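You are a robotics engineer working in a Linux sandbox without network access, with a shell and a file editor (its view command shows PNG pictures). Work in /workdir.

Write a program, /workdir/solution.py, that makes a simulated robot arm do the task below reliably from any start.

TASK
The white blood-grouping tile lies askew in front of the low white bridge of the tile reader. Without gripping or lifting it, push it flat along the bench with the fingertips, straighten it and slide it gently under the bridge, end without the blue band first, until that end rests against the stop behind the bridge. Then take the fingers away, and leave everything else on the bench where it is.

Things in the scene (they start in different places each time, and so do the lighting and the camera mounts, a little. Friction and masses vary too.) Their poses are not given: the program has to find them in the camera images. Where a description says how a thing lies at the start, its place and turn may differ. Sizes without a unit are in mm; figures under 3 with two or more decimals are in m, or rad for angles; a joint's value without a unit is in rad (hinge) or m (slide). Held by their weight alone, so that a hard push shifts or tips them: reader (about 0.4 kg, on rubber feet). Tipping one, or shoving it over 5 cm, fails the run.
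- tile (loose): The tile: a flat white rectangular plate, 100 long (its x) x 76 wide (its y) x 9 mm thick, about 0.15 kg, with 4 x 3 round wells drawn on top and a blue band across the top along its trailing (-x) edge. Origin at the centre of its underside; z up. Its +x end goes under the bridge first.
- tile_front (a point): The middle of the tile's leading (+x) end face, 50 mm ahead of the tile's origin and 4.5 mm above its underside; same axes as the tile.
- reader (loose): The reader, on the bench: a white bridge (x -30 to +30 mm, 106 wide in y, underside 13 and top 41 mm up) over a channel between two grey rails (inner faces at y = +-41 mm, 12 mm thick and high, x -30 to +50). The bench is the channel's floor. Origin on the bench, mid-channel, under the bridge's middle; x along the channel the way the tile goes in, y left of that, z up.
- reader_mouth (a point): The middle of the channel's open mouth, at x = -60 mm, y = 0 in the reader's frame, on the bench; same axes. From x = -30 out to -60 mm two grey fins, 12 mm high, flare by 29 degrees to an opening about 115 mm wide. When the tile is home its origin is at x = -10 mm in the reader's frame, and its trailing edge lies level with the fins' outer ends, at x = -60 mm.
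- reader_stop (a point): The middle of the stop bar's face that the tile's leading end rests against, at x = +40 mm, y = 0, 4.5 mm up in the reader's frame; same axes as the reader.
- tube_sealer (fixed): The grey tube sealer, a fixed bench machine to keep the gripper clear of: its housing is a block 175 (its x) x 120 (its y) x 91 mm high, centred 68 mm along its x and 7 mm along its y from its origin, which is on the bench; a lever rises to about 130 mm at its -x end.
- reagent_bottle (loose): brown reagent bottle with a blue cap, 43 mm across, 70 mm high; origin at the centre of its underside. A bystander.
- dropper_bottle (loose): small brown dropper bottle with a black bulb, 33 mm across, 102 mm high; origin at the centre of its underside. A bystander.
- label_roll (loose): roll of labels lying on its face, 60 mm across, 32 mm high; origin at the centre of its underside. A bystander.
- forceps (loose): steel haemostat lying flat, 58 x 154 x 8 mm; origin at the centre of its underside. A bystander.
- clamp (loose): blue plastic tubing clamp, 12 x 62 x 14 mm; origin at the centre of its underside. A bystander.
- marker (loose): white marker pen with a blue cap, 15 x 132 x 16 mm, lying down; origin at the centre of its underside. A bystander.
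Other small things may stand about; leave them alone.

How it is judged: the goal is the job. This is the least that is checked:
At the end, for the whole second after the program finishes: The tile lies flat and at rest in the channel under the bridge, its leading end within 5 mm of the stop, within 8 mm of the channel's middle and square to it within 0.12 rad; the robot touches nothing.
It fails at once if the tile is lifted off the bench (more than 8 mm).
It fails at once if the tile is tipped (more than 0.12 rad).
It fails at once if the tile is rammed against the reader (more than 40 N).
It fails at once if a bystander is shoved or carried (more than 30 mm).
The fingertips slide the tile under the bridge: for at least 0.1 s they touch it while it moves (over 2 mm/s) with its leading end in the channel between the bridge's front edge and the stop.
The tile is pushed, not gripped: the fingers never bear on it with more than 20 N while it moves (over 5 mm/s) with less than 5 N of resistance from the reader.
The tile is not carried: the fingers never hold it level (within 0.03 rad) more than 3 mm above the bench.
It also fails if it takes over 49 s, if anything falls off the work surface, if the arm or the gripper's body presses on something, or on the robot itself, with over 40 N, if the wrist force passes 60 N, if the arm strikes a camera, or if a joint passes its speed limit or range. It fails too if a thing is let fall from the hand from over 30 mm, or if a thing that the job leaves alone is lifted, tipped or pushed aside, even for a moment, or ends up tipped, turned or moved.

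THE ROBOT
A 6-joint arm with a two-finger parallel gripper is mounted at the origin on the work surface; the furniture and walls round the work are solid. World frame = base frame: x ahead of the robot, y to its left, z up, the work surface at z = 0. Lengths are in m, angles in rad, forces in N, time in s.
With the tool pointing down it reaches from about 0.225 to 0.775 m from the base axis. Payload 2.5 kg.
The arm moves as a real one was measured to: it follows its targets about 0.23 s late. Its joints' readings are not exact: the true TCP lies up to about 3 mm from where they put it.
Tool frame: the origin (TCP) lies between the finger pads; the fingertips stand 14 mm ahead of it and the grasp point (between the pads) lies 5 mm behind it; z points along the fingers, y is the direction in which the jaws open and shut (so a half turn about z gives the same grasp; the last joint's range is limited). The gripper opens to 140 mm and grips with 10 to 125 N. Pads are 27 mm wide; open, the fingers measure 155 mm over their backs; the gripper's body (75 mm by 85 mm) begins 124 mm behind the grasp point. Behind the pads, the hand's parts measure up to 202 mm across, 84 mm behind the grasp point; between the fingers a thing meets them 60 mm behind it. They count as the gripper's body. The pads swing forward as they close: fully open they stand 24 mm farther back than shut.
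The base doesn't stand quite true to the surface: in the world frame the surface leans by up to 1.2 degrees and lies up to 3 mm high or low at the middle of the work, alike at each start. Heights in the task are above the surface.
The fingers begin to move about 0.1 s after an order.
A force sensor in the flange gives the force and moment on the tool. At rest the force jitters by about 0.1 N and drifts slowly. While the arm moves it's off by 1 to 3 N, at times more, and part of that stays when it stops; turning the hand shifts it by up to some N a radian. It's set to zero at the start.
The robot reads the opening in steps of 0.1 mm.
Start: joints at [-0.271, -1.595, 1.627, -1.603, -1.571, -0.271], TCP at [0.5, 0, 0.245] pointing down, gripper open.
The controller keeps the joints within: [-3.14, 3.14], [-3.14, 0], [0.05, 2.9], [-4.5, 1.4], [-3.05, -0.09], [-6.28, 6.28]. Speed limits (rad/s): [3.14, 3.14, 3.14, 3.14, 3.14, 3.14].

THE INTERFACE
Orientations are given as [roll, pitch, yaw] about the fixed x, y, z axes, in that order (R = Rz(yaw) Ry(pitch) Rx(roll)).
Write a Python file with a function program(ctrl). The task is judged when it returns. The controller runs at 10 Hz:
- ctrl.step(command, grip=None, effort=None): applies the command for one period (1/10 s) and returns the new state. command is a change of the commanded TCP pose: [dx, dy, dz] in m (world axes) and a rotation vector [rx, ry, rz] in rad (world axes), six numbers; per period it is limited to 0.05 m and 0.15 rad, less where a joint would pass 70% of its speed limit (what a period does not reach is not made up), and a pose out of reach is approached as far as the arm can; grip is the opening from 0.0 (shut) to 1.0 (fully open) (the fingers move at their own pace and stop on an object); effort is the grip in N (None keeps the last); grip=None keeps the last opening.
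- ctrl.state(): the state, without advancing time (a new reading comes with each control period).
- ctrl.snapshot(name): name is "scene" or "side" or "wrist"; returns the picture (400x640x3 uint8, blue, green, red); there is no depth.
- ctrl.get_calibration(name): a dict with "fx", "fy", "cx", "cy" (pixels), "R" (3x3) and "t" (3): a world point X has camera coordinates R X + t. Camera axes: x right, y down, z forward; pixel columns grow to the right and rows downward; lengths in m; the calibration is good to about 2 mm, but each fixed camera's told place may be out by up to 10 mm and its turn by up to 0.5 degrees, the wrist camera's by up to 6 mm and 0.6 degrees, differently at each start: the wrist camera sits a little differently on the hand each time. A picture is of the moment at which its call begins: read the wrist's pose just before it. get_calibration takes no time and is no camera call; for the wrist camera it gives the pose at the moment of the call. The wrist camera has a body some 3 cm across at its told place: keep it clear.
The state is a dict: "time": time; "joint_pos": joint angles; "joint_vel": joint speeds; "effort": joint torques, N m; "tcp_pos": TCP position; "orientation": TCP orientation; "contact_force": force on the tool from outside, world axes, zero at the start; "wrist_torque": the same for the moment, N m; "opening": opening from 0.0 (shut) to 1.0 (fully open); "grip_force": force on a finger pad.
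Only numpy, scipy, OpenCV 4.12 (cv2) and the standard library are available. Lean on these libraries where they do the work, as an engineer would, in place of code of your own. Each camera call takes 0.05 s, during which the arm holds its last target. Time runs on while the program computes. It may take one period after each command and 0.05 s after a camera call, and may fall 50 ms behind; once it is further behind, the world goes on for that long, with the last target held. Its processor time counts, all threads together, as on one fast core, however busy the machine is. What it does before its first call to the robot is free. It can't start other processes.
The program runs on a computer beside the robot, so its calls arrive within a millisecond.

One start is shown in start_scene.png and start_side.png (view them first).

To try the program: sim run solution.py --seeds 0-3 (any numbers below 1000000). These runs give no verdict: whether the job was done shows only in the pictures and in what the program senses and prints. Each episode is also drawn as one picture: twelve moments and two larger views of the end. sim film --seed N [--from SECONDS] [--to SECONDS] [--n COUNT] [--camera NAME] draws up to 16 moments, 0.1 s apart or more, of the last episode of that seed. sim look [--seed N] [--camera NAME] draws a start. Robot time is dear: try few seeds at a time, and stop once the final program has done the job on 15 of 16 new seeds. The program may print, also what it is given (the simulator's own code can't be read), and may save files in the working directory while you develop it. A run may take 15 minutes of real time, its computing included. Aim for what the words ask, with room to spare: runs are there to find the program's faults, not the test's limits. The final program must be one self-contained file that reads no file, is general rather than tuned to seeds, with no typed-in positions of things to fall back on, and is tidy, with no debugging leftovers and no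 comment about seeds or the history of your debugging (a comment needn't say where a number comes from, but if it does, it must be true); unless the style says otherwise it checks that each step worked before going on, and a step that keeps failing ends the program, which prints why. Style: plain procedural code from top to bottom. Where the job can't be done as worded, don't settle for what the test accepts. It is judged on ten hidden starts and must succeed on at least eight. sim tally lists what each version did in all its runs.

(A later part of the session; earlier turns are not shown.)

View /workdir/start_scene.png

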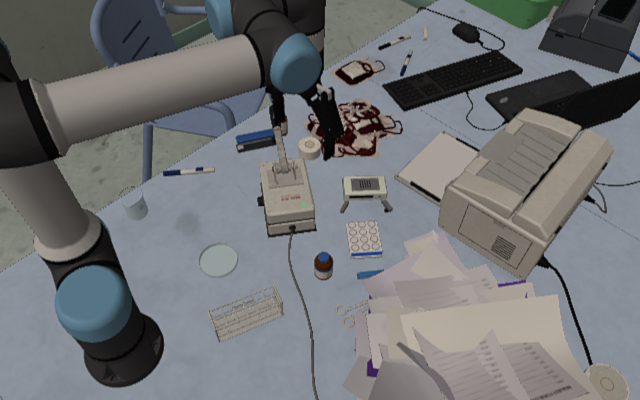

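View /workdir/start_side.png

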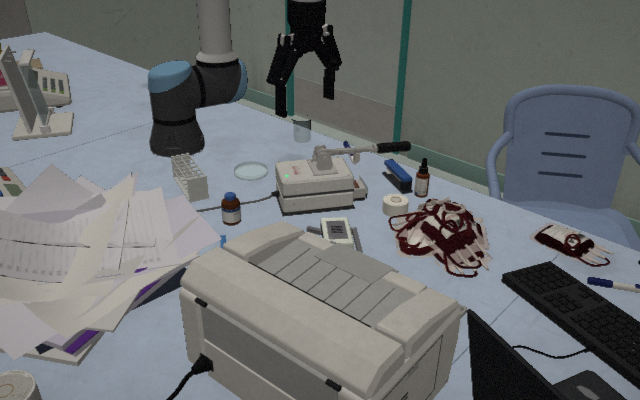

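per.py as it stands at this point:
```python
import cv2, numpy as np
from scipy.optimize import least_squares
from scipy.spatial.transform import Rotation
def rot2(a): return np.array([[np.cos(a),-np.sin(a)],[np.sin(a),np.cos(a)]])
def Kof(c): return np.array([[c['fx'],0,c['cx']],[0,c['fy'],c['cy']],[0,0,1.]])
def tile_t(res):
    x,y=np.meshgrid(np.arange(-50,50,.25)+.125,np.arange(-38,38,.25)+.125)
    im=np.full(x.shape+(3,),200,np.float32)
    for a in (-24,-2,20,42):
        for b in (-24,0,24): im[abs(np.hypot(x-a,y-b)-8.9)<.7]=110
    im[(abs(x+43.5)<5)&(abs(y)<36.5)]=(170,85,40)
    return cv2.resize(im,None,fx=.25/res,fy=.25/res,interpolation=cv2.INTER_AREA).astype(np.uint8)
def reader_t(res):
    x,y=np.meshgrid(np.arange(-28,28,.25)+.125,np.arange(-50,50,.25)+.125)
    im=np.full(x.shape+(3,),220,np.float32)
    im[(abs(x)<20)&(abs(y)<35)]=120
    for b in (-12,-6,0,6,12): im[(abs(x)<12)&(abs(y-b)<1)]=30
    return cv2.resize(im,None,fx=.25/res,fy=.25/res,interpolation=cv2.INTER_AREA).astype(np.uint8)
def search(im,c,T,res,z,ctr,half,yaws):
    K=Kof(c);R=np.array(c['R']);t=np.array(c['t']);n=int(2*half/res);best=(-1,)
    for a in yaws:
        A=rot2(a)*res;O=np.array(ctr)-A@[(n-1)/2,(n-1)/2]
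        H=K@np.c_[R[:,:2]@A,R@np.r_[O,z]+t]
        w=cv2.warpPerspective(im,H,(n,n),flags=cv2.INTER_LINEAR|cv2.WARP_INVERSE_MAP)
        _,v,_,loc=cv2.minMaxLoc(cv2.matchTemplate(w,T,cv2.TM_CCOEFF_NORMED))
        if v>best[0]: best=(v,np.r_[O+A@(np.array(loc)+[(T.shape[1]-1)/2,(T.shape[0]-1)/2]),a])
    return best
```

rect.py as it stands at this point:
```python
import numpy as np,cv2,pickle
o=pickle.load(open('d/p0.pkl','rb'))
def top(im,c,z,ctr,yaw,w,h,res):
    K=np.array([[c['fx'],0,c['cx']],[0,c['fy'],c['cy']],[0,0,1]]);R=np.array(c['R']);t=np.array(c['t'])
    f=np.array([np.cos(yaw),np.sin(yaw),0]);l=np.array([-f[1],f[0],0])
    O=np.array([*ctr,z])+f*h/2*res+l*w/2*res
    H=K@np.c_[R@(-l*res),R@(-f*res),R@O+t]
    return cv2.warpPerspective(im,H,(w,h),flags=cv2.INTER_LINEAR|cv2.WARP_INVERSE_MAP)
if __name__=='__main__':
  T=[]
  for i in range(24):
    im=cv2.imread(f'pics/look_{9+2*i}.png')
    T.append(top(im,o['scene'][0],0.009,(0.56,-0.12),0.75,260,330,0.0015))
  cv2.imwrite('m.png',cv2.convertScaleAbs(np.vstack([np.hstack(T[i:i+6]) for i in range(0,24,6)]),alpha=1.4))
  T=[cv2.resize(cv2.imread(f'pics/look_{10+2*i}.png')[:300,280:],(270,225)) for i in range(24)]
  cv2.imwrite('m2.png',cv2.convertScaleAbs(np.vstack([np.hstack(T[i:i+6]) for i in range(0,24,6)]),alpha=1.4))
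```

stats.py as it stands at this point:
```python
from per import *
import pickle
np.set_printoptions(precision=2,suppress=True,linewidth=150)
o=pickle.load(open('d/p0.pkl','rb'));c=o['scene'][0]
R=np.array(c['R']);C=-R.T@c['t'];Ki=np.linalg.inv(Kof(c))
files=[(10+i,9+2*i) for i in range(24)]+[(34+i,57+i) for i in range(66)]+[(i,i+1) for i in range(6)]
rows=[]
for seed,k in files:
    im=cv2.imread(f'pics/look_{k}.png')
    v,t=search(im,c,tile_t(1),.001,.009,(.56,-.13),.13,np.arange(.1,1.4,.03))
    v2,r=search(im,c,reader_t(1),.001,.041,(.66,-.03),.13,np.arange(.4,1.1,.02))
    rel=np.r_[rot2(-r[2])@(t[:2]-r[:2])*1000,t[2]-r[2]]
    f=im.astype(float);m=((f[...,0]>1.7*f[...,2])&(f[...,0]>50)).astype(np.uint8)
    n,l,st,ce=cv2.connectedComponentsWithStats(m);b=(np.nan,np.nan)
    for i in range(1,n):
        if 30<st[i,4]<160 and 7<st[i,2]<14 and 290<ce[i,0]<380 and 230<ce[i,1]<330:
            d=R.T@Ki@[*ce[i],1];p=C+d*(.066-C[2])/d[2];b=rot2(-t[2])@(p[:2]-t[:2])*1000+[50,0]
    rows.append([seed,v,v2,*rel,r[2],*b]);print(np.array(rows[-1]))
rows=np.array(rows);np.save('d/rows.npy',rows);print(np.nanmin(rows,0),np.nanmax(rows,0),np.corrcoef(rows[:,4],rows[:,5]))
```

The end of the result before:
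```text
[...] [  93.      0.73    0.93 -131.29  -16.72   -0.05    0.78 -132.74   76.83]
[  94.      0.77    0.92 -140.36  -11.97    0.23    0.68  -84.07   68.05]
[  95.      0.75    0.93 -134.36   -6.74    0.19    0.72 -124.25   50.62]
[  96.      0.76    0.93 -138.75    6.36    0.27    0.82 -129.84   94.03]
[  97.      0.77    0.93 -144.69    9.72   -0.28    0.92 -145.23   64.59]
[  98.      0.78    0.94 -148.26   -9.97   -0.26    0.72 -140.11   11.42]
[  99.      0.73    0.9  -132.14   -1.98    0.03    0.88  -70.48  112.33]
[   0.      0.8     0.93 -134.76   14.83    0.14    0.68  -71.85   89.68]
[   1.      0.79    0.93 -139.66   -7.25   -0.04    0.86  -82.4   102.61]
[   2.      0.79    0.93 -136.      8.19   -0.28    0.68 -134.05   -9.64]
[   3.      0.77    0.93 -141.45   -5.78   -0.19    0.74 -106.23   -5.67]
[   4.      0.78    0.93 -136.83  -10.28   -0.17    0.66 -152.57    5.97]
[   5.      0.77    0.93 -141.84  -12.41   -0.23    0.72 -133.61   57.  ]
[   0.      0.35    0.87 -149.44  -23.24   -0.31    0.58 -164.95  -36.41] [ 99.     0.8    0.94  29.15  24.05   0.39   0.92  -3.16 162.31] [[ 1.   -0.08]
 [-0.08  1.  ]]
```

```bash
cd /workdir; for s in $(seq 34 149); do sim look --seed $s --camera wrist >/dev/null; done; ls pics/look* | wc -l
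cat > stats2.py <<'E'
from per import *
from rect import top
import pickle
o=pickle.load(open('d/p0.pkl','rb'));c=o['wrist'][0]
files=[(10+i,10+2*i) for i in range(24)]+[(34+i,123+i) for i in range(116)]
T=[]
for seed,k in files:
    im=cv2.imread(f'pics/look_{k}.png')
    v,t=search(im,c,tile_t(1),.001,.009,(.55,-.14),.15,np.arange(.1,1.4,.04))
    w=top(im,c,.009,t[:2],t[2],300,300,.001)
    w=cv2.convertScaleAbs(w,alpha=170/np.median(w[100:200,110:190]))
    f=w.astype(float);m=((f[...,0]>1.7*f[...,2])&(f[...,0]>60));m[:204]=0
    ys,xs=np.nonzero(m);d=np.hypot(np.maximum(abs(xs-150)-29,0),np.maximum(ys-227,0)).min() if len(ys) else 99
    for r in [((121,204),(179,231)),((81,107),(108,164)),((192,107),(219,164))]: cv2.rectangle(w,*r,(0,0,255),1)
    cv2.putText(w,f'{seed} {v:.2f} {d:.0f}',(5,15),0,.5,(0,255,255));T.append((d,v,seed,w))
print(sorted((round(t[1],2),t[2]) for t in T)[:10])
T.sort(key=lambda t:t[0]);print([(t[2],round(t[0])) for t in T[:40]])
cv2.imwrite('m.png',np.vstack([np.hstack([t[3] for t in T[i:i+5]]) for i in range(0,20,5)]))
E
python3 stats2.py
```

View /workdir/m.png

```text
238
[(0.62, 134), (0.71, 44), (0.78, 56), (0.79, 115), (0.8, 40), (0.8, 147), (0.81, 30), (0.81, 35), (0.81, 36), (0.82, 99)]
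[(102, 0), (134, 0), (142, 1), (78, 2), (113, 2), (45, 3), (128, 3), (60, 3), (20, 5), (120, 6), (116, 6), (35, 6), (103, 7), (83, 8), (76, 12), (140, 12), (65, 14), (48, 14), (135, 15), (36, 17), (53, 17), (63, 17), (131, 18), (137, 19), (144, 21), (30, 21), (40, 22), (17, 23), (71, 23), (67, 23), (74, 24), (16, 25), (18, 26), (25, 26), (58, 27), (145, 27), (19, 27), (130, 29), (112, 29), (50, 30)]
```

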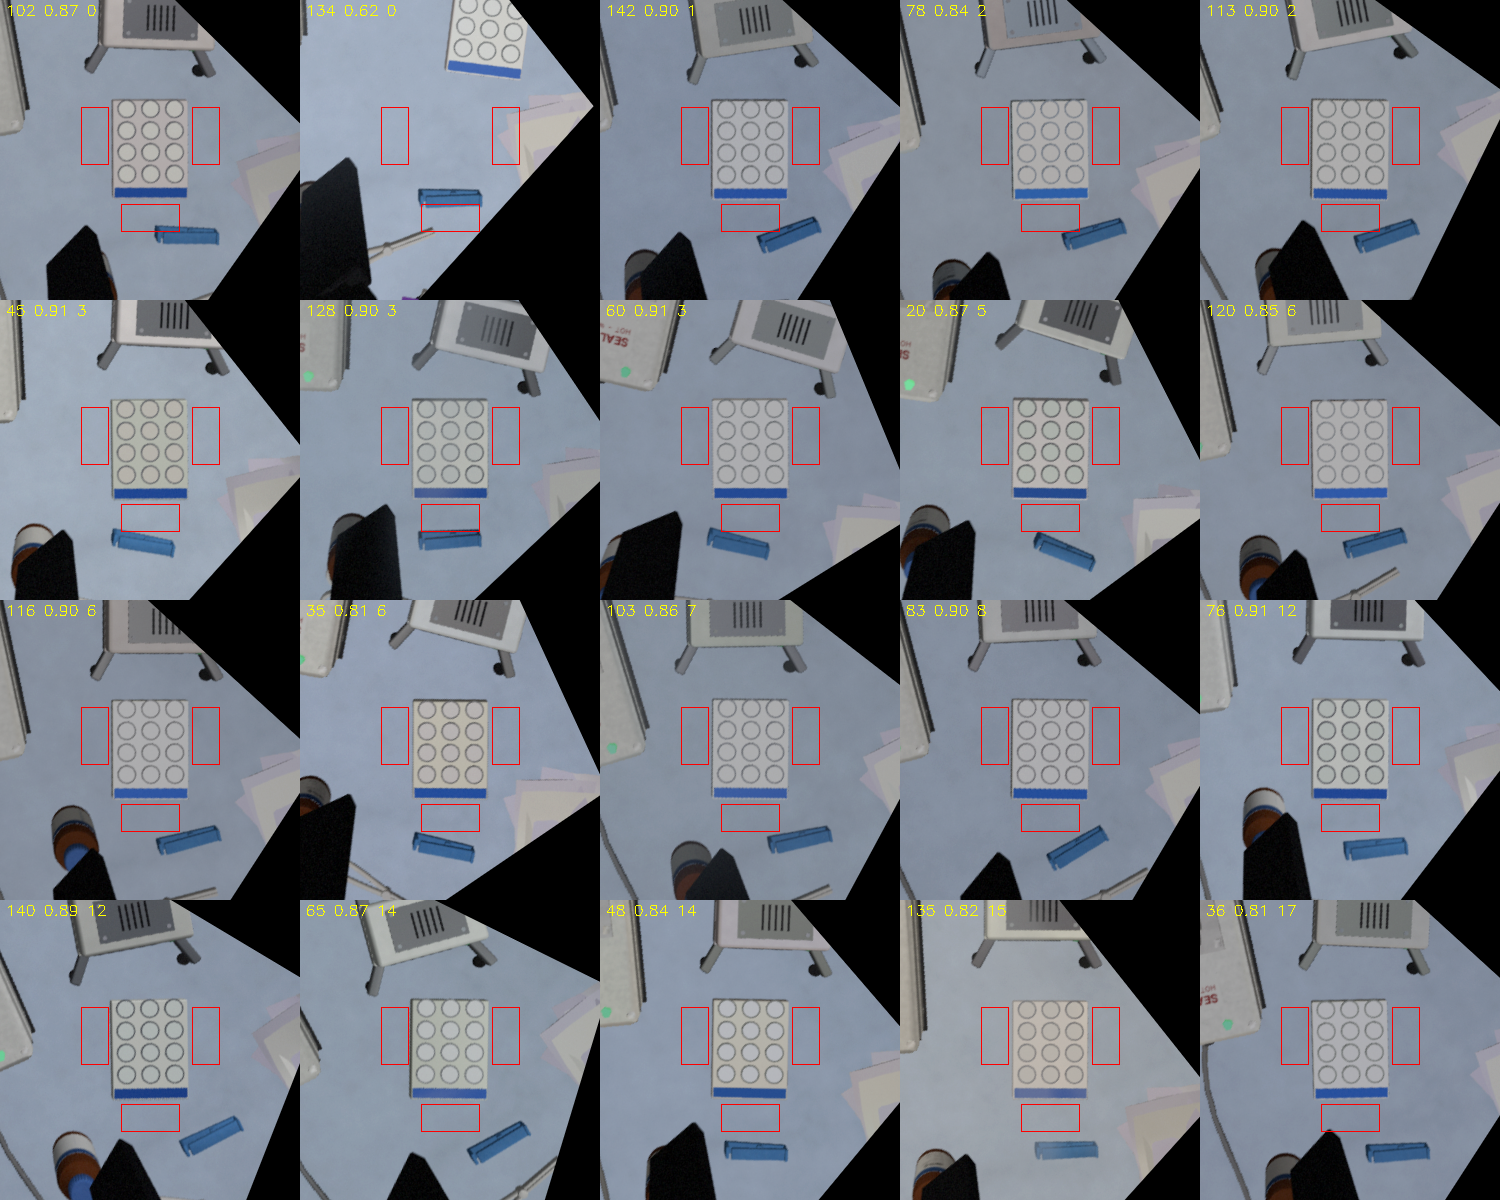

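```bash
cd /workdir; cat > ba.py <<'E'
from per import *
import pickle,sys
np.set_printoptions(precision=3,suppress=True,linewidth=150)
o=pickle.load(open('d/p1.pkl','rb'))
def box(x0,x1,y0,y1,z,st=3):
    r=[]
    for y in np.arange(y0+2,y1-1.9,st): r+=[(x0,y,z,-1,0),(x1,y,z,1,0)]
    for x in np.arange(x0+2,x1-1.9,st): r+=[(x,y0,z,0,-1),(x,y1,z,0,1)]
    return r
def rings(x0,px,py,ri,ro,z):
    r=[]
    for i in range(4):
        for j in (-1,0,1):
            for a in np.arange(12)*np.pi/6+.1:
                c,s=np.cos(a),np.sin(a)
                r+=[(x0+px*i+ro*c,j*py+ro*s,z,c,s),(x0+px*i+ri*c,j*py+ri*s,z,-c,-s)]
    return r
def box2(x0,x1,y0,y1,z,nx,ny):
    r=[]
    for y in np.linspace(y0+2,y1-2,ny): r+=[(x0,y,z,-1,0),(x1,y,z,1,0)]
    for x in np.linspace(x0+2,x1-2,nx): r+=[(x,y0,z,0,-1),(x,y1,z,0,1)]
    return r
m0=np.array([-24,22,24,8.3,9.5,9.5, -48.5,-38.5,36.5,9.3, 20,35,42,6,12])
def models(m):
    t=np.array(rings(*m[:6])+box2(m[6],m[7],-m[8],m[8],m[9],4,24))
    r=box2(-m[10],m[10],-m[11],m[11],m[12],14,24)
    for k in range(-2,3): r+=box2(-m[14],m[14],k*m[13]-1,k*m[13]+1,m[12]+.3,5,0)
    r=np.array(r);t[:,:3]/=1000;r[:,:3]/=1000
    return t,r
def world(M,pose,pl):
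    xy=M[:,:2]@rot2(pose[2]).T+pose[:2]
    return np.c_[xy,pl[0]+(xy-[.6,-.1])@pl[1:]]+M[:,2:3]*[-pl[1],-pl[2],1]
def proj(X,c,e):
    Y=(X@np.array(c['R']).T+c['t'])@Rotation.from_rotvec(e[:3]).as_matrix().T+e[3:6]
    n=Y[:,:2]/Y[:,2:];n=n*(1+e[6]+e[7]*(n**2).sum(1,keepdims=True))
    return n*c['fx']+[c['cx']+e[8],c['cy']+e[9]]
def meas(im,M,pose,pl,c,e,reach):
    u=proj(world(M,pose,pl),c,e);M2=M.copy();M2[:,:2]+=M[:,3:]*1e-3
    n=proj(world(M2,pose,pl),c,e)-u;n/=np.linalg.norm(n,axis=1,keepdims=True)
    s=np.arange(-reach-1,reach+1.01,.25);g=(u[:,None]+s[None,:,None]*n[:,None]).astype(np.float32)
    I=cv2.GaussianBlur(im[...,2].astype(np.float32),(0,0),.7)
    p=cv2.remap(I,g[...,0],g[...,1],cv2.INTER_LINEAR,borderValue=np.nan)
    d=p[:,4:]-p[:,:-4];s=s[2:-2];ok=np.isfinite(d).all(1)&(p.min(1)>15);d=np.nan_to_num(d)
    k=d[:,1:-1].argmax(1)+1;i=np.arange(len(k));a,b,cc=d[i,k-1],d[i,k],d[i,k+1]
    ok&=(b>5)&(b>=a)&(b>=cc)
    off=s[k]+.25*.5*(a-cc)/np.minimum(a-2*b+cc,-1e-6)
    return ok,(u+off[:,None]*n)[ok],n[ok]
obs=[];Ms=models(m0);e0=np.zeros(10);pl0=np.zeros(3)
for vi,ob in [(0,0),(1,0),(2,1),(3,0),(4,0),(6,0),(1,1),(0,1)]:
    s,c,im=o[vi]
    if not(vi>=4 or (ob==1 and vi<2)):
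        v,p=search(im,c,[tile_t,reader_t][ob](1),.001,[.009,.041][ob],[(.555,-.13),(.667,-.03)][ob],.09,np.arange(.6,.9,.02));last={**globals().get('last',{}),ob:p}
    else: p=last[ob]
    for reach in (5,3,2):
        ok,q,n=meas(im,Ms[ob],p,pl0,c,e0,reach)
        r=least_squares(lambda z:((proj(world(Ms[ob][ok],z[:3],[z[3],0,0]),c,e0)-q)*n).sum(1),np.r_[p,0],loss='cauchy',f_scale=.4,x_scale=.001)
        p=r.x[:3];pl0=np.array([r.x[3],0,0])
    print(vi,ob,ok.mean(),r.x*1000,np.median(abs(r.fun)));obs.append((c,ob,ok,q,n));pl0=np.zeros(3);last[ob]=p
def run(fe,fm):
    def f(z):
        M=models(m0+z[19:]);return np.concatenate([((proj(world(M[ob][ok],z[3*ob:3*ob+3],z[6:9]),c,z[9:19])-q)*n).sum(1) for c,ob,ok,q,n in obs]+[z[9:19]/np.array(fe)*.2,z[19:]/fm*.2])
    r=least_squares(f,np.r_[last[0],last[1],np.zeros(13+len(m0))],loss='soft_l1',f_scale=.3,x_scale='jac')
    print(r.cost,np.median(abs(r.fun)),'\n',r.x[:9]*1000,'\ncam',r.x[9:17]*1000,r.x[17:19],'\n',m0+r.x[19:])
run([.01]*3+[.004]*3+[1e-6]*4,1e-4)
run([.01]*3+[.004]*3+[1e-6]*4,1)
run([.01]*3+[.004]*3+[.01,.1,5,5],1)
E
python3 ba.py
```

```text
0 0 0.9912790697674418 [ 554.336 -133.085  820.638   -4.851] 0.3968046789883889
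1 0 0.9593023255813954 [ 556.93  -134.344  823.237   -0.846] 0.3417200316057355
2 1 1.0 [669.8   -61.296 684.638   1.287] 0.1620603018891878
3 0 1.0 [ 557.718 -134.088  821.617   -0.696] 0.3190457035677118
4 0 0.9418604651162791 [ 558.227 -134.228  822.166   -0.273] 0.351387772752575
6 0 0.9127906976744186 [ 558.359 -134.265  821.922   -0.149] 0.39363295213595884
1 1 0.6666666666666666 [669.169 -61.15  684.489   1.396] 0.17601727017341146
0 1 0.3412698412698413 [666.065 -58.416 681.751   2.941] 0.11708507913942062
122.83116106212711 0.3140071909067366 
 [ 558.188 -130.764  823.438  670.401  -57.458  685.585    1.018   18.241    6.273] 
cam [-5.063 -7.237 -0.942  4.117  1.201  0.308  0.    -0.   ] [ 0. -0.] 
 [-24.   22.   24.    8.3   9.5   9.5 -48.5 -38.5  36.5   9.3  20.   35.   42.    6.   12. ]
41.10641417709189 0.16330103733371107 
 [ 558.477 -130.101  822.341  670.508  -57.527  685.084    1.723   12.532   -0.513] 
cam [-3.622 -7.081 -1.209  4.159  1.988  0.463  0.    -0.   ] [ 0. -0.] 
 [-24.361  21.962  23.959   7.903   9.489   9.897 -48.147 -38.492  36.42    9.636  19.96   35.017  41.192   6.014  11.98 ]
40.972029242970116 0.16316136883671783 
 [ 558.474 -130.163  822.64   670.604  -57.566  685.593    1.634   15.273   -0.448] 
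cam [-3.313 -8.133 -1.156  4.152  1.939  0.456  0.975 -3.067] [0.428 0.178] 
 [-24.361  21.968  23.959   7.904   9.49    9.942 -48.15  -38.49   36.423   9.729  19.963  35.024  40.99    6.015  12.033]
```

```bash
cd /workdir; cat > solution.py <<'E'
"""Push the blood-grouping tile under the reader's bridge, up to the stop.

1. The scene camera gives the rough places of the reader and the tile.
2. Three wrist pictures are fitted together for the exact places, the bench's
   plane and the wrist camera's mounting error, and show where the bench is free.
3. If need be the tile is straightened by a push on a long side, or nudged
   forward to make room for the fingers behind it.
4. Two fingertips on the trailing edge steer it down the channel, watched by the
   wrist camera, and creep the last stretch until the stop is felt.

Planar poses are arrays (x, y, yaw); lengths are in m.
"""
import cv2
import numpy as np
from scipy.optimize import least_squares
from scipy.spatial.transform import Rotation

MM = 0.001

# Tile and reader, each in its own frame.
TILE_HALF = np.array([50, 38]) * MM
TILE_TOP = 9.5 * MM
WELLS = [(x, y) for x in (-24, -2, 20, 42) for y in (-24, 0, 24)]  # mm
SLOTS = (-12, -6, 0, 6, 12)  # mm, the vents in the bridge's grey panel
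BRIDGE_HALF = 30 * MM
BRIDGE_UNDERSIDE = 13 * MM
BRIDGE_TOP = 41.3 * MM
CHANNEL_HALF = 41 * MM
MOUTH_X = -60 * MM
FLARE = np.tan(np.radians(29))
HOME_X = -10 * MM

# Hand.
PAD_HALF = 13.5 * MM
PAD_THICKNESS = 7.5 * MM
PUSH_OPENING = 0.3
TRAVEL_HEIGHT = 90 * MM  # heights are of the fingertips above the bench
HOVER_HEIGHT = 26 * MM
PUSH_HEIGHT = 3.5 * MM
LANDING_GAP = 3 * MM  # between the fingers and the tile on the way down
ROOM = 2.5 * MM  # wanted between the fingers and any other thing

# Steering.
STRIDE = 2.8 * MM  # per camera-and-command cycle
CREEP = 0.15 * MM
LEAD = 55 * MM  # the tile's point whose drift is set by which finger bears more
MAX_LEAD_DRIFT = 0.42
MAX_CRAB = 0.35
SETTLING_LENGTH = 10 * MM

# Wrist views: camera's x and y in the reader's frame, TCP height, hand's turn.
SURVEY = [(-0.18, 0.0, 0.19, -1.3), (-0.07, -0.05, 0.17, -0.6), (0.0, 0.04, 0.14, 0.2)]
TIME_LIMIT = 46.0


# ---------------------------------------------------------------- geometry

def wrap(angle):
    return (angle + np.pi) % (2 * np.pi) - np.pi


def turn(angle):
    c, s = np.cos(angle), np.sin(angle)
    return np.array([[c, -s], [s, c]])


def place(pose, points):
    """Points given in the frame `pose`, in that frame's parent."""
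    return np.asarray(points) @ turn(pose[2]).T + pose[:2]


def compose(frame, pose):
    return np.r_[place(frame, pose[:2]), frame[2] + pose[2]]


def relative(frame, pose):
    return np.r_[(pose[:2] - frame[:2]) @ turn(frame[2]), wrap(pose[2] - frame[2])]


def bench_height(plane, xy):
    return plane[0] + xy @ plane[1:]


def to_world(points, pose, plane):
    """3-D points of a thing that stands on the bench at `pose`."""
    xy = place(pose, points[:, :2])
    return np.c_[xy, bench_height(plane, xy)] + points[:, 2:3] * [-plane[1], -plane[2], 1]


# ------------------------------------------------------------------ vision

def dark_box_edges(x0, x1, y0, y1, z, count_x, count_y):
    """Rows (x, y, z, nx, ny) in mm round a dark box; n points from dark to light."""
    rows = []
    for y in np.linspace(y0 + 2, y1 - 2, count_y):
        rows += [(x0, y, z, -1, 0), (x1, y, z, 1, 0)]
    for x in np.linspace(x0 + 2, x1 - 2, count_x):
        rows += [(x, y0, z, 0, -1), (x, y1, z, 0, 1)]
    return rows


def tile_edges():
    z = TILE_TOP / MM
    rows = dark_box_edges(-47.85, -38.15, -36.4, 36.4, z, 4, 24)
    for x, y in WELLS:
        for angle in np.arange(10) * np.pi / 5:
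            c, s = np.cos(angle), np.sin(angle)
            rows += [(x + 9.5 * c, y + 9.5 * s, z, c, s), (x + 7.9 * c, y + 7.9 * s, z, -c, -s)]
    return np.array(rows) * MM


def reader_edges():
    z = BRIDGE_TOP / MM
    rows = dark_box_edges(-20, 20, -35, 35, z, 14, 24)
    for y in SLOTS:
        rows += dark_box_edges(-12, 12, y - 1, y + 1, z, 5, 0)
    return np.array(rows) * MM


def tile_picture():
    """The tile from above in the red channel, 4 pixels to the mm."""
    x, y = np.meshgrid(np.arange(-49.875, 50, 0.25), np.arange(-37.875, 38, 0.25))
    picture = np.full(x.shape, 200, np.float32)
    for well_x, well_y in WELLS:
        picture[abs(np.hypot(x - well_x, y - well_y) - 8.7) < 0.8] = 110
    picture[(abs(x + 43) < 5) & (abs(y) < 36.5)] = 50
    return np.pad(picture, 16, constant_values=150)


def reader_picture():
    """The bridge from above in the red channel, 4 pixels to the mm."""
    x, y = np.meshgrid(np.arange(-27.875, 28, 0.25), np.arange(-49.875, 50, 0.25))
    picture = np.full(x.shape, 220, np.float32)
    picture[(abs(x) < 20) & (abs(y) < 35)] = 120
    for slot_y in SLOTS:
        picture[(abs(x) < 12) & (abs(y - slot_y) < 1)] = 30
    return picture


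EDGES = {"tile": tile_edges(), "reader": reader_edges()}
PICTURES = {"tile": tile_picture(), "reader": reader_picture()}


def take_view(ctrl, camera):
    calibration = ctrl.get_calibration(camera)
    image = ctrl.snapshot(camera)
    return {
        "image": image,
        "red": cv2.GaussianBlur(image[..., 2].astype(np.float32), (0, 0), 0.7),
        "K": np.array([[calibration["fx"], 0, calibration["cx"]],
                       [0, calibration["fy"], calibration["cy"]], [0, 0, 1]]),
        "R": np.array(calibration["R"]),
        "t": np.array(calibration["t"]),
    }


def project(points, view, mount):
    """Pixels and depths; `mount` (rotation vector, shift) corrects the told camera pose."""
    seen = (points @ view["R"].T + view["t"]) @ Rotation.from_rotvec(mount[:3]).as_matrix().T
    seen = (seen + mount[3:]) @ view["K"].T
    return seen[:, :2] / seen[:, 2:], seen[:, 2]


def search(view, name, centre, radius, yaws, pixel):
    """Best match of a thing's picture in top views of the bench: (score, pose)."""
    scale = 0.25 * MM / pixel
    template = cv2.resize(PICTURES[name], None, fx=scale, fy=scale, interpolation=cv2.INTER_AREA)
    middle = (np.array(template.shape[::-1]) - 1) / 2
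    size = int(2 * radius / pixel) + max(template.shape)
    height = EDGES[name][0, 2]
    best = (-1.0, None)
    for yaw in yaws:
        axes = turn(yaw) * pixel
        corner = centre - axes @ np.full(2, (size - 1) / 2)
        homography = view["K"] @ np.c_[view["R"][:, :2] @ axes, view["R"] @ np.r_[corner, height] + view["t"]]
        top = cv2.warpPerspective(view["red"], homography, (size, size),
                                  flags=cv2.INTER_LINEAR | cv2.WARP_INVERSE_MAP).astype(np.uint8)
        scores = cv2.matchTemplate(top, template.astype(np.uint8), cv2.TM_CCOEFF_NORMED)
        _, score, _, where = cv2.minMaxLoc(scores)
        if score > best[0]:
            best = (score, np.r_[corner + axes @ (where + middle), yaw])
    return best


def find_edges(view, edges, pose, plane, mount, reach):
    """The image edges nearest a thing's predicted ones: (model rows, pixels, normals)."""
    pixels, _ = project(to_world(edges, pose, plane), view, mount)
    outward = edges[:, :3] + np.c_[edges[:, 3:], np.zeros(len(edges))]
    normals = project(to_world(outward, pose, plane), view, mount)[0] - pixels
    normals /= np.linalg.norm(normals, axis=1, keepdims=True)
    offsets = np.arange(-reach - 0.75, reach + 0.8, 0.25)
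    grid = (pixels[:, None] + offsets[:, None] * normals[:, None]).astype(np.float32)
    profiles = cv2.remap(view["red"], grid[..., 0], grid[..., 1], cv2.INTER_LINEAR, borderValue=np.nan)
    slopes = np.nan_to_num(profiles[:, 4:] - profiles[:, :-4])
    peak = slopes[:, 1:-1].argmax(axis=1) + 1
    before, top, after = (slopes[np.arange(len(peak)), peak + i] for i in (-1, 0, 1))
    found = np.isfinite(profiles).all(axis=1) & (top > 3) & (top >= before) & (top >= after)
    shift = offsets[peak + 2] + 0.125 * (before - after) / np.minimum(before - 2 * top + after, -1e-6)
    return edges[found], (pixels + shift[:, None] * normals)[found], normals[found]


def edge_errors(view, matches, pose, plane, mount):
    edges, pixels, normals = matches
    return ((project(to_world(edges, pose, plane), view, mount)[0] - pixels) * normals).sum(axis=1)


def fit_pose(view, edges, pose, plane, mount):
    """Refine a pose on the image's edges: (pose, matches), or (None, None) if they don't fit."""
    pixels, _ = project(to_world(edges, pose, plane), view, mount)
    edges = edges[((pixels > 5) & (pixels < np.array(view["red"].shape[::-1]) - 5)).all(axis=1)]
    if len(edges) < 50:
        return None, None
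    for reach in (4, 2):
        matches = find_edges(view, edges, pose, plane, mount, reach)
        if len(matches[0]) < 0.4 * len(edges):
            return None, None
        fit = least_squares(lambda p: edge_errors(view, matches, p, plane, mount), pose, loss="soft_l1",
                            f_scale=0.3, x_scale=[MM, MM, 0.02], ftol=1e-4, max_nfev=12)
        pose = fit.x
    if (abs(fit.fun) < 1).sum() < 0.5 * len(edges):
        return None, None
    return pose, matches


def adjust(sightings, tile, reader):
    """Fit both poses, the bench's plane and the camera's mount to all the sightings."""
    mount_spread = np.r_[[0.01] * 3, [4 * MM] * 3]

    def errors(p):
        poses = {"tile": p[:3], "reader": p[3:6]}
        rows = [edge_errors(view, matches, poses[name], p[6:9], p[9:]) for name, view, matches in sightings]
        return np.concatenate(rows + [0.3 * p[9:] / mount_spread, 0.3 * p[7:9] / 0.02])

    fit = least_squares(errors, np.r_[tile, reader, np.zeros(9)], loss="soft_l1", f_scale=0.3,
                        x_scale="jac", ftol=1e-5, max_nfev=30)
    if np.median(abs(fit.fun)) > 0.5:
        raise RuntimeError("the wrist pictures do not agree with each other")
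    return {"tile": fit.x[:3], "reader": fit.x[3:6], "plane": fit.x[6:9], "mount": fit.x[9:]}


def track_tile(job, view, guess):
    """The tile's pose from the markings that the bridge does not hide, or None."""
    edges = EDGES["tile"]
    camera = -view["R"].T @ view["t"]
    camera_x = relative(job["reader"], camera)[0]
    camera_height = camera[2] - bench_height(job["plane"], camera[:2])
    x = place(relative(job["reader"], guess), edges[:, :2])[:, 0]
    crossings = [x + (camera_x - x) * (z - TILE_TOP) / (camera_height - TILE_TOP)
                 for z in (BRIDGE_UNDERSIDE, BRIDGE_TOP)]
    in_front = np.maximum(*crossings) < -BRIDGE_HALF - 3 * MM
    if not in_front.any():
        return None
    return fit_pose(view, edges[in_front], guess, job["plane"], job["mount"])[0]


def track_reader(job, view):
    """Update the reader's pose if its whole panel is in the picture."""
    pixels, _ = project(to_world(EDGES["reader"], job["reader"], job["plane"]), view, job["mount"])
    if pixels.min() > 5:
        pose, _ = fit_pose(view, EDGES["reader"], job["reader"], job["plane"], job["mount"])
        if pose is not None:
            job["reader"] = pose


def free_map(job, view):
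    """Each pixel's distance to the edge of the smooth stretch of bench round the tile."""
    smooth = cv2.GaussianBlur(view["image"].astype(np.float32), (0, 0), 0.8)
    slope = np.hypot(cv2.Sobel(smooth, -1, 1, 0), cv2.Sobel(smooth, -1, 0, 1)).max(axis=2) / 8
    free = ((slope < 0.045 * np.median(smooth)) & (smooth.max(axis=2) > 30)).astype(np.uint8)
    x, y = TILE_HALF + 3 * MM
    box = np.array([(i * x, j * y, z) for i in (-1, 1) for j in (-1, 1) for z in (0, TILE_TOP)])
    corners, _ = project(to_world(box, job["tile"], job["plane"]), view, job["mount"])
    tile = cv2.fillConvexPoly(np.zeros_like(free), cv2.convexHull(np.rint(corners).astype(np.int32)), 1)
    _, labels = cv2.connectedComponents(free | tile, connectivity=4)
    bench = np.isin(labels, labels[tile > 0]).astype(np.uint8)
    return cv2.distanceTransform(np.pad(bench, 1), cv2.DIST_L2, 5)[1:-1, 1:-1]


def room_for(job, hand, opening):
    """Clearance round the lowered fingers. A point is free if some view sees bench behind it."""
    thickness_at_height = [(3, 7.5), (25, 9), (45, 9), (55, 16), (70, 30)]  # mm
    points = np.array([(x, side * (70 * opening + y), z) for z, thickness in thickness_at_height
                       for y in (0, thickness / 2, thickness) for side in (-1, 1)
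                       for x in np.linspace(-13.5, 13.5, 5)]) * MM
    points = to_world(points, hand, job["plane"])
    room = np.zeros(len(points))
    for view, distances in job["free"]:
        pixels, depths = project(points, view, job["mount"])
        pixels = pixels.astype(np.float32)
        free = cv2.remap(distances, pixels[:, :1], pixels[:, 1:], cv2.INTER_LINEAR).ravel()
        room = np.maximum(room, free * depths / view["K"][0, 0])
    return room.min()


# ------------------------------------------------------------------ motion

def hand_pose(state):
    return np.r_[state["tcp_pos"][:2], state["orientation"][2]]


def tcp_height(job, hand, opening, height):
    """The TCP's z that puts the fingertips `height` above the bench."""
    reach = (14 - 24 * opening ** 2.4) * MM
    return bench_height(job["plane"], hand[:2]) + job["touch"] + reach + height


def command(ctrl, job, hand, z, opening=None):
    """One period towards a planar hand pose and a TCP height, the tool pointing down."""
    change = hand - job["hand"]
    state = ctrl.step([change[0], change[1], z - job["z"], 0, 0, change[2]], grip=opening)
    job["hand"], job["z"] = hand, z
    return state


def hold(ctrl, periods):
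    """Stand still; returns the mean force of the last three periods."""
    return np.mean([ctrl.step(np.zeros(6))["contact_force"] for _ in range(periods)][-3:], axis=0)


def move(ctrl, job, hand, z, opening=None, speed=0.16, max_force=22.0):
    """A smooth straight move, given up if the hand meets something."""
    start, start_z = job["hand"], job["z"]
    change = np.r_[hand[:2] - start[:2], wrap(hand[2]) - start[2]]
    seconds = max(np.linalg.norm(np.r_[change[:2], z - start_z]) / speed, abs(change[2]) / 0.9, 0.2)
    periods = int(np.ceil(10 * seconds))
    rest = ctrl.state()["contact_force"]
    for u in np.arange(1, periods + 1) / periods:
        share = u * u * (3 - 2 * u)
        state = command(ctrl, job, start + share * change, start_z + share * (z - start_z), opening)
        if np.linalg.norm(state["contact_force"] - rest) > max_force:
            command(ctrl, job, np.r_[state["tcp_pos"][:2], job["hand"][2]], state["tcp_pos"][2] + 2 * MM)
            raise RuntimeError("the hand met something unexpected")


def rise(ctrl, job):
    if "plane" in job:
        move(ctrl, job, job["hand"], max(job["z"], tcp_height(job, job["hand"], 0, TRAVEL_HEIGHT)),
             speed=0.12, max_force=np.inf)


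def touch_bench(ctrl, job, opening):
    """Feel for the bench straight below, and correct the heights by where it is."""
    rest = hold(ctrl, 3)
    expected = tcp_height(job, job["hand"], opening, 0)
    while job["z"] > expected - 10 * MM:
        state = command(ctrl, job, job["hand"], job["z"] - 0.4 * MM)
        if state["contact_force"][2] - rest[2] > 2.0:
            job["touch"] += state["tcp_pos"][2] - expected
            job["touched"] = True
            command(ctrl, job, job["hand"], tcp_height(job, job["hand"], opening, PUSH_HEIGHT))
            return
    raise RuntimeError("the fingertips did not find the bench where the camera sees it")


# ---------------------------------------------------------------- steering
# A steering rule takes the tile's pose in the reader's frame and gives its next
# small motion in its own frame, or None when the stroke is over.

def lead_offset(tile):
    return tile[1] + LEAD * np.sin(tile[2])


def steer_home(tile):
    """Bring the centre and the lead point onto the channel's axis, the tile staying on both fingers."""
    crab = np.clip(-tile[1] / SETTLING_LENGTH - tile[2], -MAX_CRAB, MAX_CRAB)
    drift = np.clip(-lead_offset(tile) / SETTLING_LENGTH - tile[2], -MAX_LEAD_DRIFT, MAX_LEAD_DRIFT)
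    stride = np.clip(0.35 * (HOME_X - 1 * MM - tile[0]), CREEP, STRIDE)
    return stride * np.array([1, crab, (drift - crab) / LEAD]) / np.hypot(1, crab)


def steer_sideways(tile, side):
    """Push from `side` (+1 is the left), turning as well, until the lead point is on the axis."""
    offset = side * lead_offset(tile)
    if offset < 0.3 * MM:
        return None
    curvature = np.clip(side * tile[2] / max(side * tile[1], 1 * MM), -1.0, 12.0)
    stride = min(0.7 * STRIDE, offset / (1 + LEAD * curvature))
    return -side * stride * np.array([0, 1, curvature])


def path_home(tile):
    """The poses that steer_home leads through until the tile is well in the channel."""
    path = [tile]
    while path[-1][0] < -50 * MM and len(path) < 100:
        path.append(compose(path[-1], steer_home(path[-1])))
    return path


def wall_clearance(path):
    """The least distance of the tile's long sides from the fins and the rails."""
    outline = [(x, y) for x in np.linspace(-1, 1, 21) for y in (-1, 1)] * TILE_HALF
    x, y = np.concatenate([place(pose, outline) for pose in path]).T
    half_width = CHANNEL_HALF + FLARE * np.maximum(-BRIDGE_HALF - x, 0)
    return (half_width - abs(y))[x > MOUTH_X - 5 * MM].min(initial=np.inf)


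# ----------------------------------------------------------------- strokes
# A stroke holds the hand's pose in the tile's frame when they touch, the
# direction of the push in that frame, and the gripper's opening.

def make_stroke(contact, direction, opening):
    return {"contact": np.array(contact, float), "direction": np.r_[direction, 0.0], "opening": opening}


def rear_stroke():
    return make_stroke((-TILE_HALF[0] - PAD_HALF, 0, 0), (1, 0), PUSH_OPENING)


def side_strokes(side):
    return [make_stroke((x * MM, side * (TILE_HALF[1] + PAD_HALF), -side * np.pi / 2), (0, -side), PUSH_OPENING)
            for x in (15, 19, 23, 10)]


def nudge_strokes():
    """Shut fingers on the trailing edge, either way round."""
    ways = [(PAD_THICKNESS, -np.pi / 2), (PAD_HALF, 0)]
    return [make_stroke((-TILE_HALF[0] - depth, y * MM, yaw), (1, 0), 0.0)
            for depth, yaw in ways for y in (0, -5, 5)]


def landing(tile, stroke):
    return compose(tile, stroke["contact"] - LANDING_GAP * stroke["direction"])


def choose_stroke(job, strokes):
    """The first stroke with room to land, else the one with most room."""
    rooms = [min(room_for(job, landing(job["tile"], s), s["opening"]), ROOM) for s in strokes]
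    if max(rooms) < 0.5 * MM:
        raise RuntimeError("there is no room for the fingers beside the tile")
    return strokes[int(np.argmax(rooms))]


def room_behind(job, tile):
    """Clearance for landing behind the tile (in the reader's frame) and starting to steer it."""
    return min(room_for(job, landing(compose(job["reader"], pose), rear_stroke()), PUSH_OPENING)
               for pose in path_home(tile)[:9:2])


def look_at_tile(ctrl, job):
    for _ in range(3):
        view = take_view(ctrl, "wrist")
        track_reader(job, view)
        tile = track_tile(job, view, job["tile"])
        if tile is not None:
            job["tile"] = tile
            return
        hold(ctrl, 1)
    raise RuntimeError("the wrist camera lost the tile")


def land(ctrl, job, stroke):
    """Bring the fingertips down next to the tile and up against it."""
    opening = stroke["opening"]
    hand = landing(job["tile"], stroke)
    move(ctrl, job, hand, tcp_height(job, hand, opening, TRAVEL_HEIGHT), opening)
    hold(ctrl, 3)
    if abs(ctrl.state()["opening"] - opening) > 0.03:
        raise RuntimeError("the fingers did not reach their opening")
    move(ctrl, job, hand, tcp_height(job, hand, opening, HOVER_HEIGHT), speed=0.09, max_force=8.0)
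    hold(ctrl, 2)
    look_at_tile(ctrl, job)
    hand = landing(job["tile"], stroke)
    move(ctrl, job, hand, job["z"])
    height = PUSH_HEIGHT if job["touched"] else 7 * MM
    move(ctrl, job, hand, tcp_height(job, hand, opening, height), speed=0.022, max_force=6.0)
    if job["touched"]:
        hold(ctrl, 2)
    else:
        touch_bench(ctrl, job, opening)
    move(ctrl, job, compose(job["tile"], stroke["contact"]), job["z"], speed=0.01, max_force=np.inf)


def push(ctrl, job, stroke, steer):
    """Move the hand as one piece with the tile until `steer` is done or the tile meets the stop."""
    forces = [hold(ctrl, 2)]
    held = relative(hand_pose(ctrl.state()), job["tile"])
    misses, creep = 0, 0.0
    while True:
        state = ctrl.state()
        if state["time"] > TIME_LIMIT:
            raise RuntimeError("time ran out")
        hand = hand_pose(state)
        view = take_view(ctrl, "wrist")
        track_reader(job, view)
        tile = track_tile(job, view, compose(hand, held))
        if tile is None:
            misses += 1
            if misses > 4:
                raise RuntimeError("the wrist camera lost the tile while pushing")
            hold(ctrl, 1)
            continue
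        job["tile"], held, misses = tile, relative(hand, tile), 0

        slip = relative(tile, hand) - stroke["contact"]
        if np.linalg.norm(slip[:2]) > 15 * MM:
            raise RuntimeError("the tile slipped off the fingers")
        gap = HOME_X - relative(job["reader"], tile)[0]
        forces.append(state["contact_force"])
        push_direction = turn(tile[2]) @ stroke["direction"][:2]
        resistance = (np.median(forces[-15:], axis=0) - forces[-1])[:2] @ push_direction
        if gap < 1 * MM and (resistance > 1.5 or creep > 2.5 * MM):
            break
        if np.linalg.norm(forces[-1] - forces[0]) > 10.0:
            raise RuntimeError("the tile is jammed")

        # The arm lags, so steer from where the tile will be once it has caught up.
        coming = compose(job["hand"], held)
        motion = steer(relative(job["reader"], coming))
        if motion is None:
            hold(ctrl, 4)
            break
        creep += motion[0] * (gap < 1 * MM)
        target = compose(compose(coming, motion), relative(tile, hand))
        target[2] -= 0.3 * (slip[2] - np.clip(slip[2], -0.02, 0.02))  # stay flush with the edge
        target[2] = job["hand"][2] + wrap(target[2] - job["hand"][2])
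        command(ctrl, job, target, tcp_height(job, target, stroke["opening"], PUSH_HEIGHT))

    away = job["hand"] - np.r_[LANDING_GAP * push_direction, 0]
    command(ctrl, job, away, job["z"])
    hold(ctrl, 3)
    job["tile"] = compose(hand_pose(ctrl.state()), held) + np.r_[LANDING_GAP * push_direction, 0]
    look_at_tile(ctrl, job)


# ------------------------------------------------------------------- steps

def find_roughly(ctrl):
    """The reader and the tile, to a centimetre or so, from the scene camera."""
    view = take_view(ctrl, "scene")
    in_reach = np.array([0.5, 0.0])
    score, reader = search(view, "reader", in_reach, 0.35, np.arange(0, np.pi, 0.1), 2 * MM)
    if score < 0.6:
        raise RuntimeError("the scene camera does not show the reader")
    # The bridge looks the same from both ends; the tile lies in front of its mouth.
    options = []
    for yaw in (reader[2], reader[2] - np.pi):
        pose = np.r_[reader[:2], yaw]
        yaws = yaw + np.arange(-0.7, 0.71, 0.07)
        options.append((*search(view, "tile", place(pose, [-0.15, 0]), 0.07, yaws, 2 * MM), pose))
    score, tile, reader = max(options, key=lambda option: option[0])
    if score < 0.5:
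        raise RuntimeError("the scene camera does not show the tile in front of the reader")
    return {"tile": tile, "reader": reader}


def survey(ctrl, job, rough):
    """Look at both things from above, with the hand turned three ways."""
    camera = take_view(ctrl, "wrist")
    camera_in_hand = relative(job["hand"], -camera["R"].T @ camera["t"])[:2]
    views, sightings, poses = [], [], dict(rough)
    for x, y, z, yaw in SURVEY:
        hand = compose(compose(rough["reader"], np.array([x, y, yaw])), np.r_[-camera_in_hand, 0])
        move(ctrl, job, hand, z, 1.0)
        hold(ctrl, 4)
        view = take_view(ctrl, "wrist")
        views.append(view)
        for name in EDGES:
            yaws = poses[name][2] + np.arange(-0.12, 0.121, 0.03)
            score, pose = search(view, name, poses[name][:2], 0.03, yaws, 1 * MM)
            pose, matches = fit_pose(view, EDGES[name], pose, np.zeros(3), np.zeros(6))
            if score > 0.5 and pose is not None:
                poses[name] = pose
                sightings.append((name, view, matches))
    for name in EDGES:
        if sum(sighting[0] == name for sighting in sightings) < 2:
            raise RuntimeError(f"the wrist camera did not get two clear views of the {name}")
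    job.update(adjust(sightings, poses["tile"], poses["reader"]))
    job["free"] = [(view, free_map(job, view)) for view in views]


def prepare(ctrl, job):
    """Straighten or nudge the tile until it can be steered home from behind without touching the reader."""
    for strokes_left in (3, 2, 1, 0):
        tile = relative(job["reader"], job["tile"])
        lined_up = wall_clearance(path_home(tile)) > 2 * MM or abs(lead_offset(tile)) < 3 * MM
        if lined_up and room_behind(job, tile) >= ROOM:
            return
        if strokes_left == 0:
            raise RuntimeError("the tile could not be lined up with room behind it")
        if lined_up:
            stroke = choose_stroke(job, nudge_strokes())

            def steer(pose):
                done = room_behind(job, pose) > ROOM + 2 * MM or pose[0] > tile[0] + 20 * MM
                return None if done else np.array([0.7 * STRIDE, 0, 0])
        else:
            side = np.sign(lead_offset(tile))
            stroke = choose_stroke(job, side_strokes(side))

            def steer(pose):
                return steer_sideways(pose, side)
        land(ctrl, job, stroke)
        push(ctrl, job, stroke, steer)
        rise(ctrl, job)


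def slide_home(ctrl, job):
    stroke = rear_stroke()
    land(ctrl, job, stroke)
    for _ in range(2):
        push(ctrl, job, stroke, steer_home)
        x, y, yaw = relative(job["reader"], job["tile"])
        if abs(x - HOME_X) < 1.5 * MM and abs(y) < 4 * MM and abs(yaw) < 0.07:
            print(f"Tile home: {(HOME_X - x) / MM:.1f} mm from the stop, "
                  f"{y / MM:.1f} mm off the middle, {yaw:.3f} rad off square.")
            return
    raise RuntimeError("the tile does not rest against the stop")


def program(ctrl):
    state = ctrl.state()
    job = {"hand": hand_pose(state), "z": state["tcp_pos"][2], "touch": 0.0, "touched": False}
    try:
        rough = find_roughly(ctrl)
        survey(ctrl, job, rough)
        prepare(ctrl, job)
        slide_home(ctrl, job)
    except RuntimeError as error:
        print(f"Stopped: {error}.")
    rise(ctrl, job)
    hold(ctrl, 3)
E
cat > dbg_tail.py <<'E'

# ---- debug wrappers
import pickle,time,os
np.set_printoptions(precision=2,suppress=True,linewidth=160)
LOG=[];VIEWS=[];C={}
def mm(p): return np.array(p)*[1000,1000,100]
_tv=take_view
def take_view(ctrl,cam):
    s=ctrl.state();v=_tv(ctrl,cam);VIEWS.append((s,{k:v[k] for k in ('image','K','R','t')}));return v
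_adj=adjust
def adjust(s,t,r):
    o=_adj(s,t,r);C['r0']=o['reader'].copy()
    print('sightings',[(n,len(m[0]),round(float(np.median(abs(edge_errors(v,m,o[n],o['plane'],o['mount'])))),2)) for n,v,m in s])
    print('plane',bench_height(o['plane'],np.array([.6,-.1]))*1000,o['plane'][1:]*1000,'mount',o['mount']*1000,'reader',mm(o['reader']),'tile rel',mm(relative(o['reader'],o['tile'])));return o
_land=land
def land(ctrl,job,st):
    t=relative(job['reader'],job['tile'])
    print(f"t={ctrl.state()['time']:.1f} land",mm(st['contact']),'tile',mm(t),f"room {room_for(job,landing(job['tile'],st),st['opening'])*1000:.1f} wall {wall_clearance(path_home(t))*1000:.1f} touch {job['touch']*1000:.1f}")
    C['job']=job;_land(ctrl,job,st)
_tt=track_tile
def track_tile(job,view,guess):
    p=_tt(job,view,guess);s=VIEWS[-1][0]
    if p is None: print('MISS',s['time'])
    elif 'st' in C:
        f=s['contact_force'];f=np.r_[f[:2]@turn(s['orientation'][2]),f[2]]
        LOG.append(np.r_[s['time'],mm(relative(job['reader'],p)),mm(relative(p,hand_pose(s))-C['st']['contact']),f,mm(relative(C['r0'],job['reader'])),np.linalg.norm((p-guess)[:2])*1000])
        C['path'].append(relative(job['reader'],p))
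    return p
_push=push
def push(ctrl,job,st,steer):
    C['st']=st;C['path']=[];n=len(LOG)
    try:_push(ctrl,job,st,steer)
    finally:
        del C['st'];L=np.array(LOG[n:])
        if VERBOSE:
            for r in L: print('   ',r)
        print(f"  pushed to t={L[-1,0]:.1f} tile",L[-1,1:4],'slip min',L[2:-1,4:7].min(0),'max',L[2:-1,4:7].max(0),f"wall {wall_clearance(C['path'])*1000:.1f}",'dF',(L[-2,7:10]-np.median(L[-12:,7:10],0)),'reader',L[-1,10:13],f"pred {L[:,13].max():.1f}")
_prog=program
def program(ctrl):
    try:_prog(ctrl)
    finally:
        k=len([f for f in os.listdir('d') if f.startswith('run')])
        pickle.dump((VIEWS[:6]+VIEWS[-2:],{a:b for a,b in C.get('job',{}).items() if a!='free'},LOG),open(f'd/run{k}.pkl','wb'));print('saved',k,'touch',C.get('job',{}).get('touch'))
E
cat > off.py <<'E'
import solution as S,pickle,cv2,numpy as np,time
o=pickle.load(open('d/p0.pkl','rb'))
class F:
    def __init__(s,im):s.im=im
    def get_calibration(s,n):return o[n][0]
    def snapshot(s,n):return s.im
files=[(10+i,9+2*i) for i in range(24)]+[(34+i,57+i) for i in range(66)]
sc=[];_s=S.search
def se(*a):
    r=_s(*a);sc.append(r[0]);return r
S.search=se
A=[]
for seed,k in files:
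    t=time.process_time();r=S.find_roughly(F(cv2.imread(f'pics/look_{k}.png')));t=time.process_time()-t
    A.append([sc[-3],max(sc[-2:]),min(sc[-2:]),*S.relative(r['reader'],r['tile']),r['reader'][2],t])
A=np.array(A);print(A.min(0).round(3),A.max(0).round(3))
for x in (-.125,-.14):
  for y in np.arange(-.02,.021,.005):
    print(x,round(y,3),[round(S.wall_clearance(S.path_home(np.array([x,y,a])))*1000,1).item() for a in np.arange(-.3,.31,.1)])
E
python3 off.py
```

```text
[ 0.883  0.735  0.377 -0.15  -0.023 -0.35   0.6    0.141] [ 0.955  0.84   0.62  -0.123  0.022  0.35   0.9    0.223]
-0.125 -0.02 [-23.7, -14.7, -6.3, 1.4, 2.8, 2.9, 2.9]
-0.125 -0.015 [-18.7, -9.7, -1.3, 2.6, 2.9, 3.0, 3.0]
-0.125 -0.01 [-13.7, -4.7, 2.0, 2.9, 3.0, 3.0, 2.9]
-0.125 -0.005 [-8.7, -0.4, 2.8, 3.0, 3.0, 3.0, 2.4]
-0.125 0.0 [-3.4, 2.7, 3.0, 3.0, 3.0, 2.7, -3.4]
-0.125 0.005 [2.4, 3.0, 3.0, 3.0, 2.8, -0.4, -8.7]
-0.125 0.01 [2.9, 3.0, 3.0, 2.9, 2.0, -4.7, -13.7]
-0.125 0.015 [3.0, 3.0, 2.9, 2.6, -1.3, -9.7, -18.7]
-0.125 0.02 [2.9, 2.9, 2.8, 1.4, -6.3, -14.7, -23.7]
-0.14 -0.02 [-21.4, -11.0, -0.8, 2.8, 3.0, 3.0, 3.0]
-0.14 -0.015 [-16.4, -6.0, 2.3, 2.9, 3.0, 3.0, 3.0]
-0.14 -0.01 [-11.4, -1.7, 2.8, 3.0, 3.0, 3.0, 3.0]
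-0.14 -0.005 [-6.5, 2.2, 3.0, 3.0, 3.0, 3.0, 2.9]
-0.14 0.0 [-0.0, 2.9, 3.0, 3.0, 3.0, 2.9, -0.0]
-0.14 0.005 [2.9, 3.0, 3.0, 3.0, 3.0, 2.2, -6.5]
-0.14 0.01 [3.0, 3.0, 3.0, 3.0, 2.8, -1.7, -11.4]
-0.14 0.015 [3.0, 3.0, 3.0, 2.9, 2.3, -6.0, -16.4]
-0.14 0.02 [3.0, 3.0, 3.0, 2.8, -0.8, -11.0, -21.4]
```

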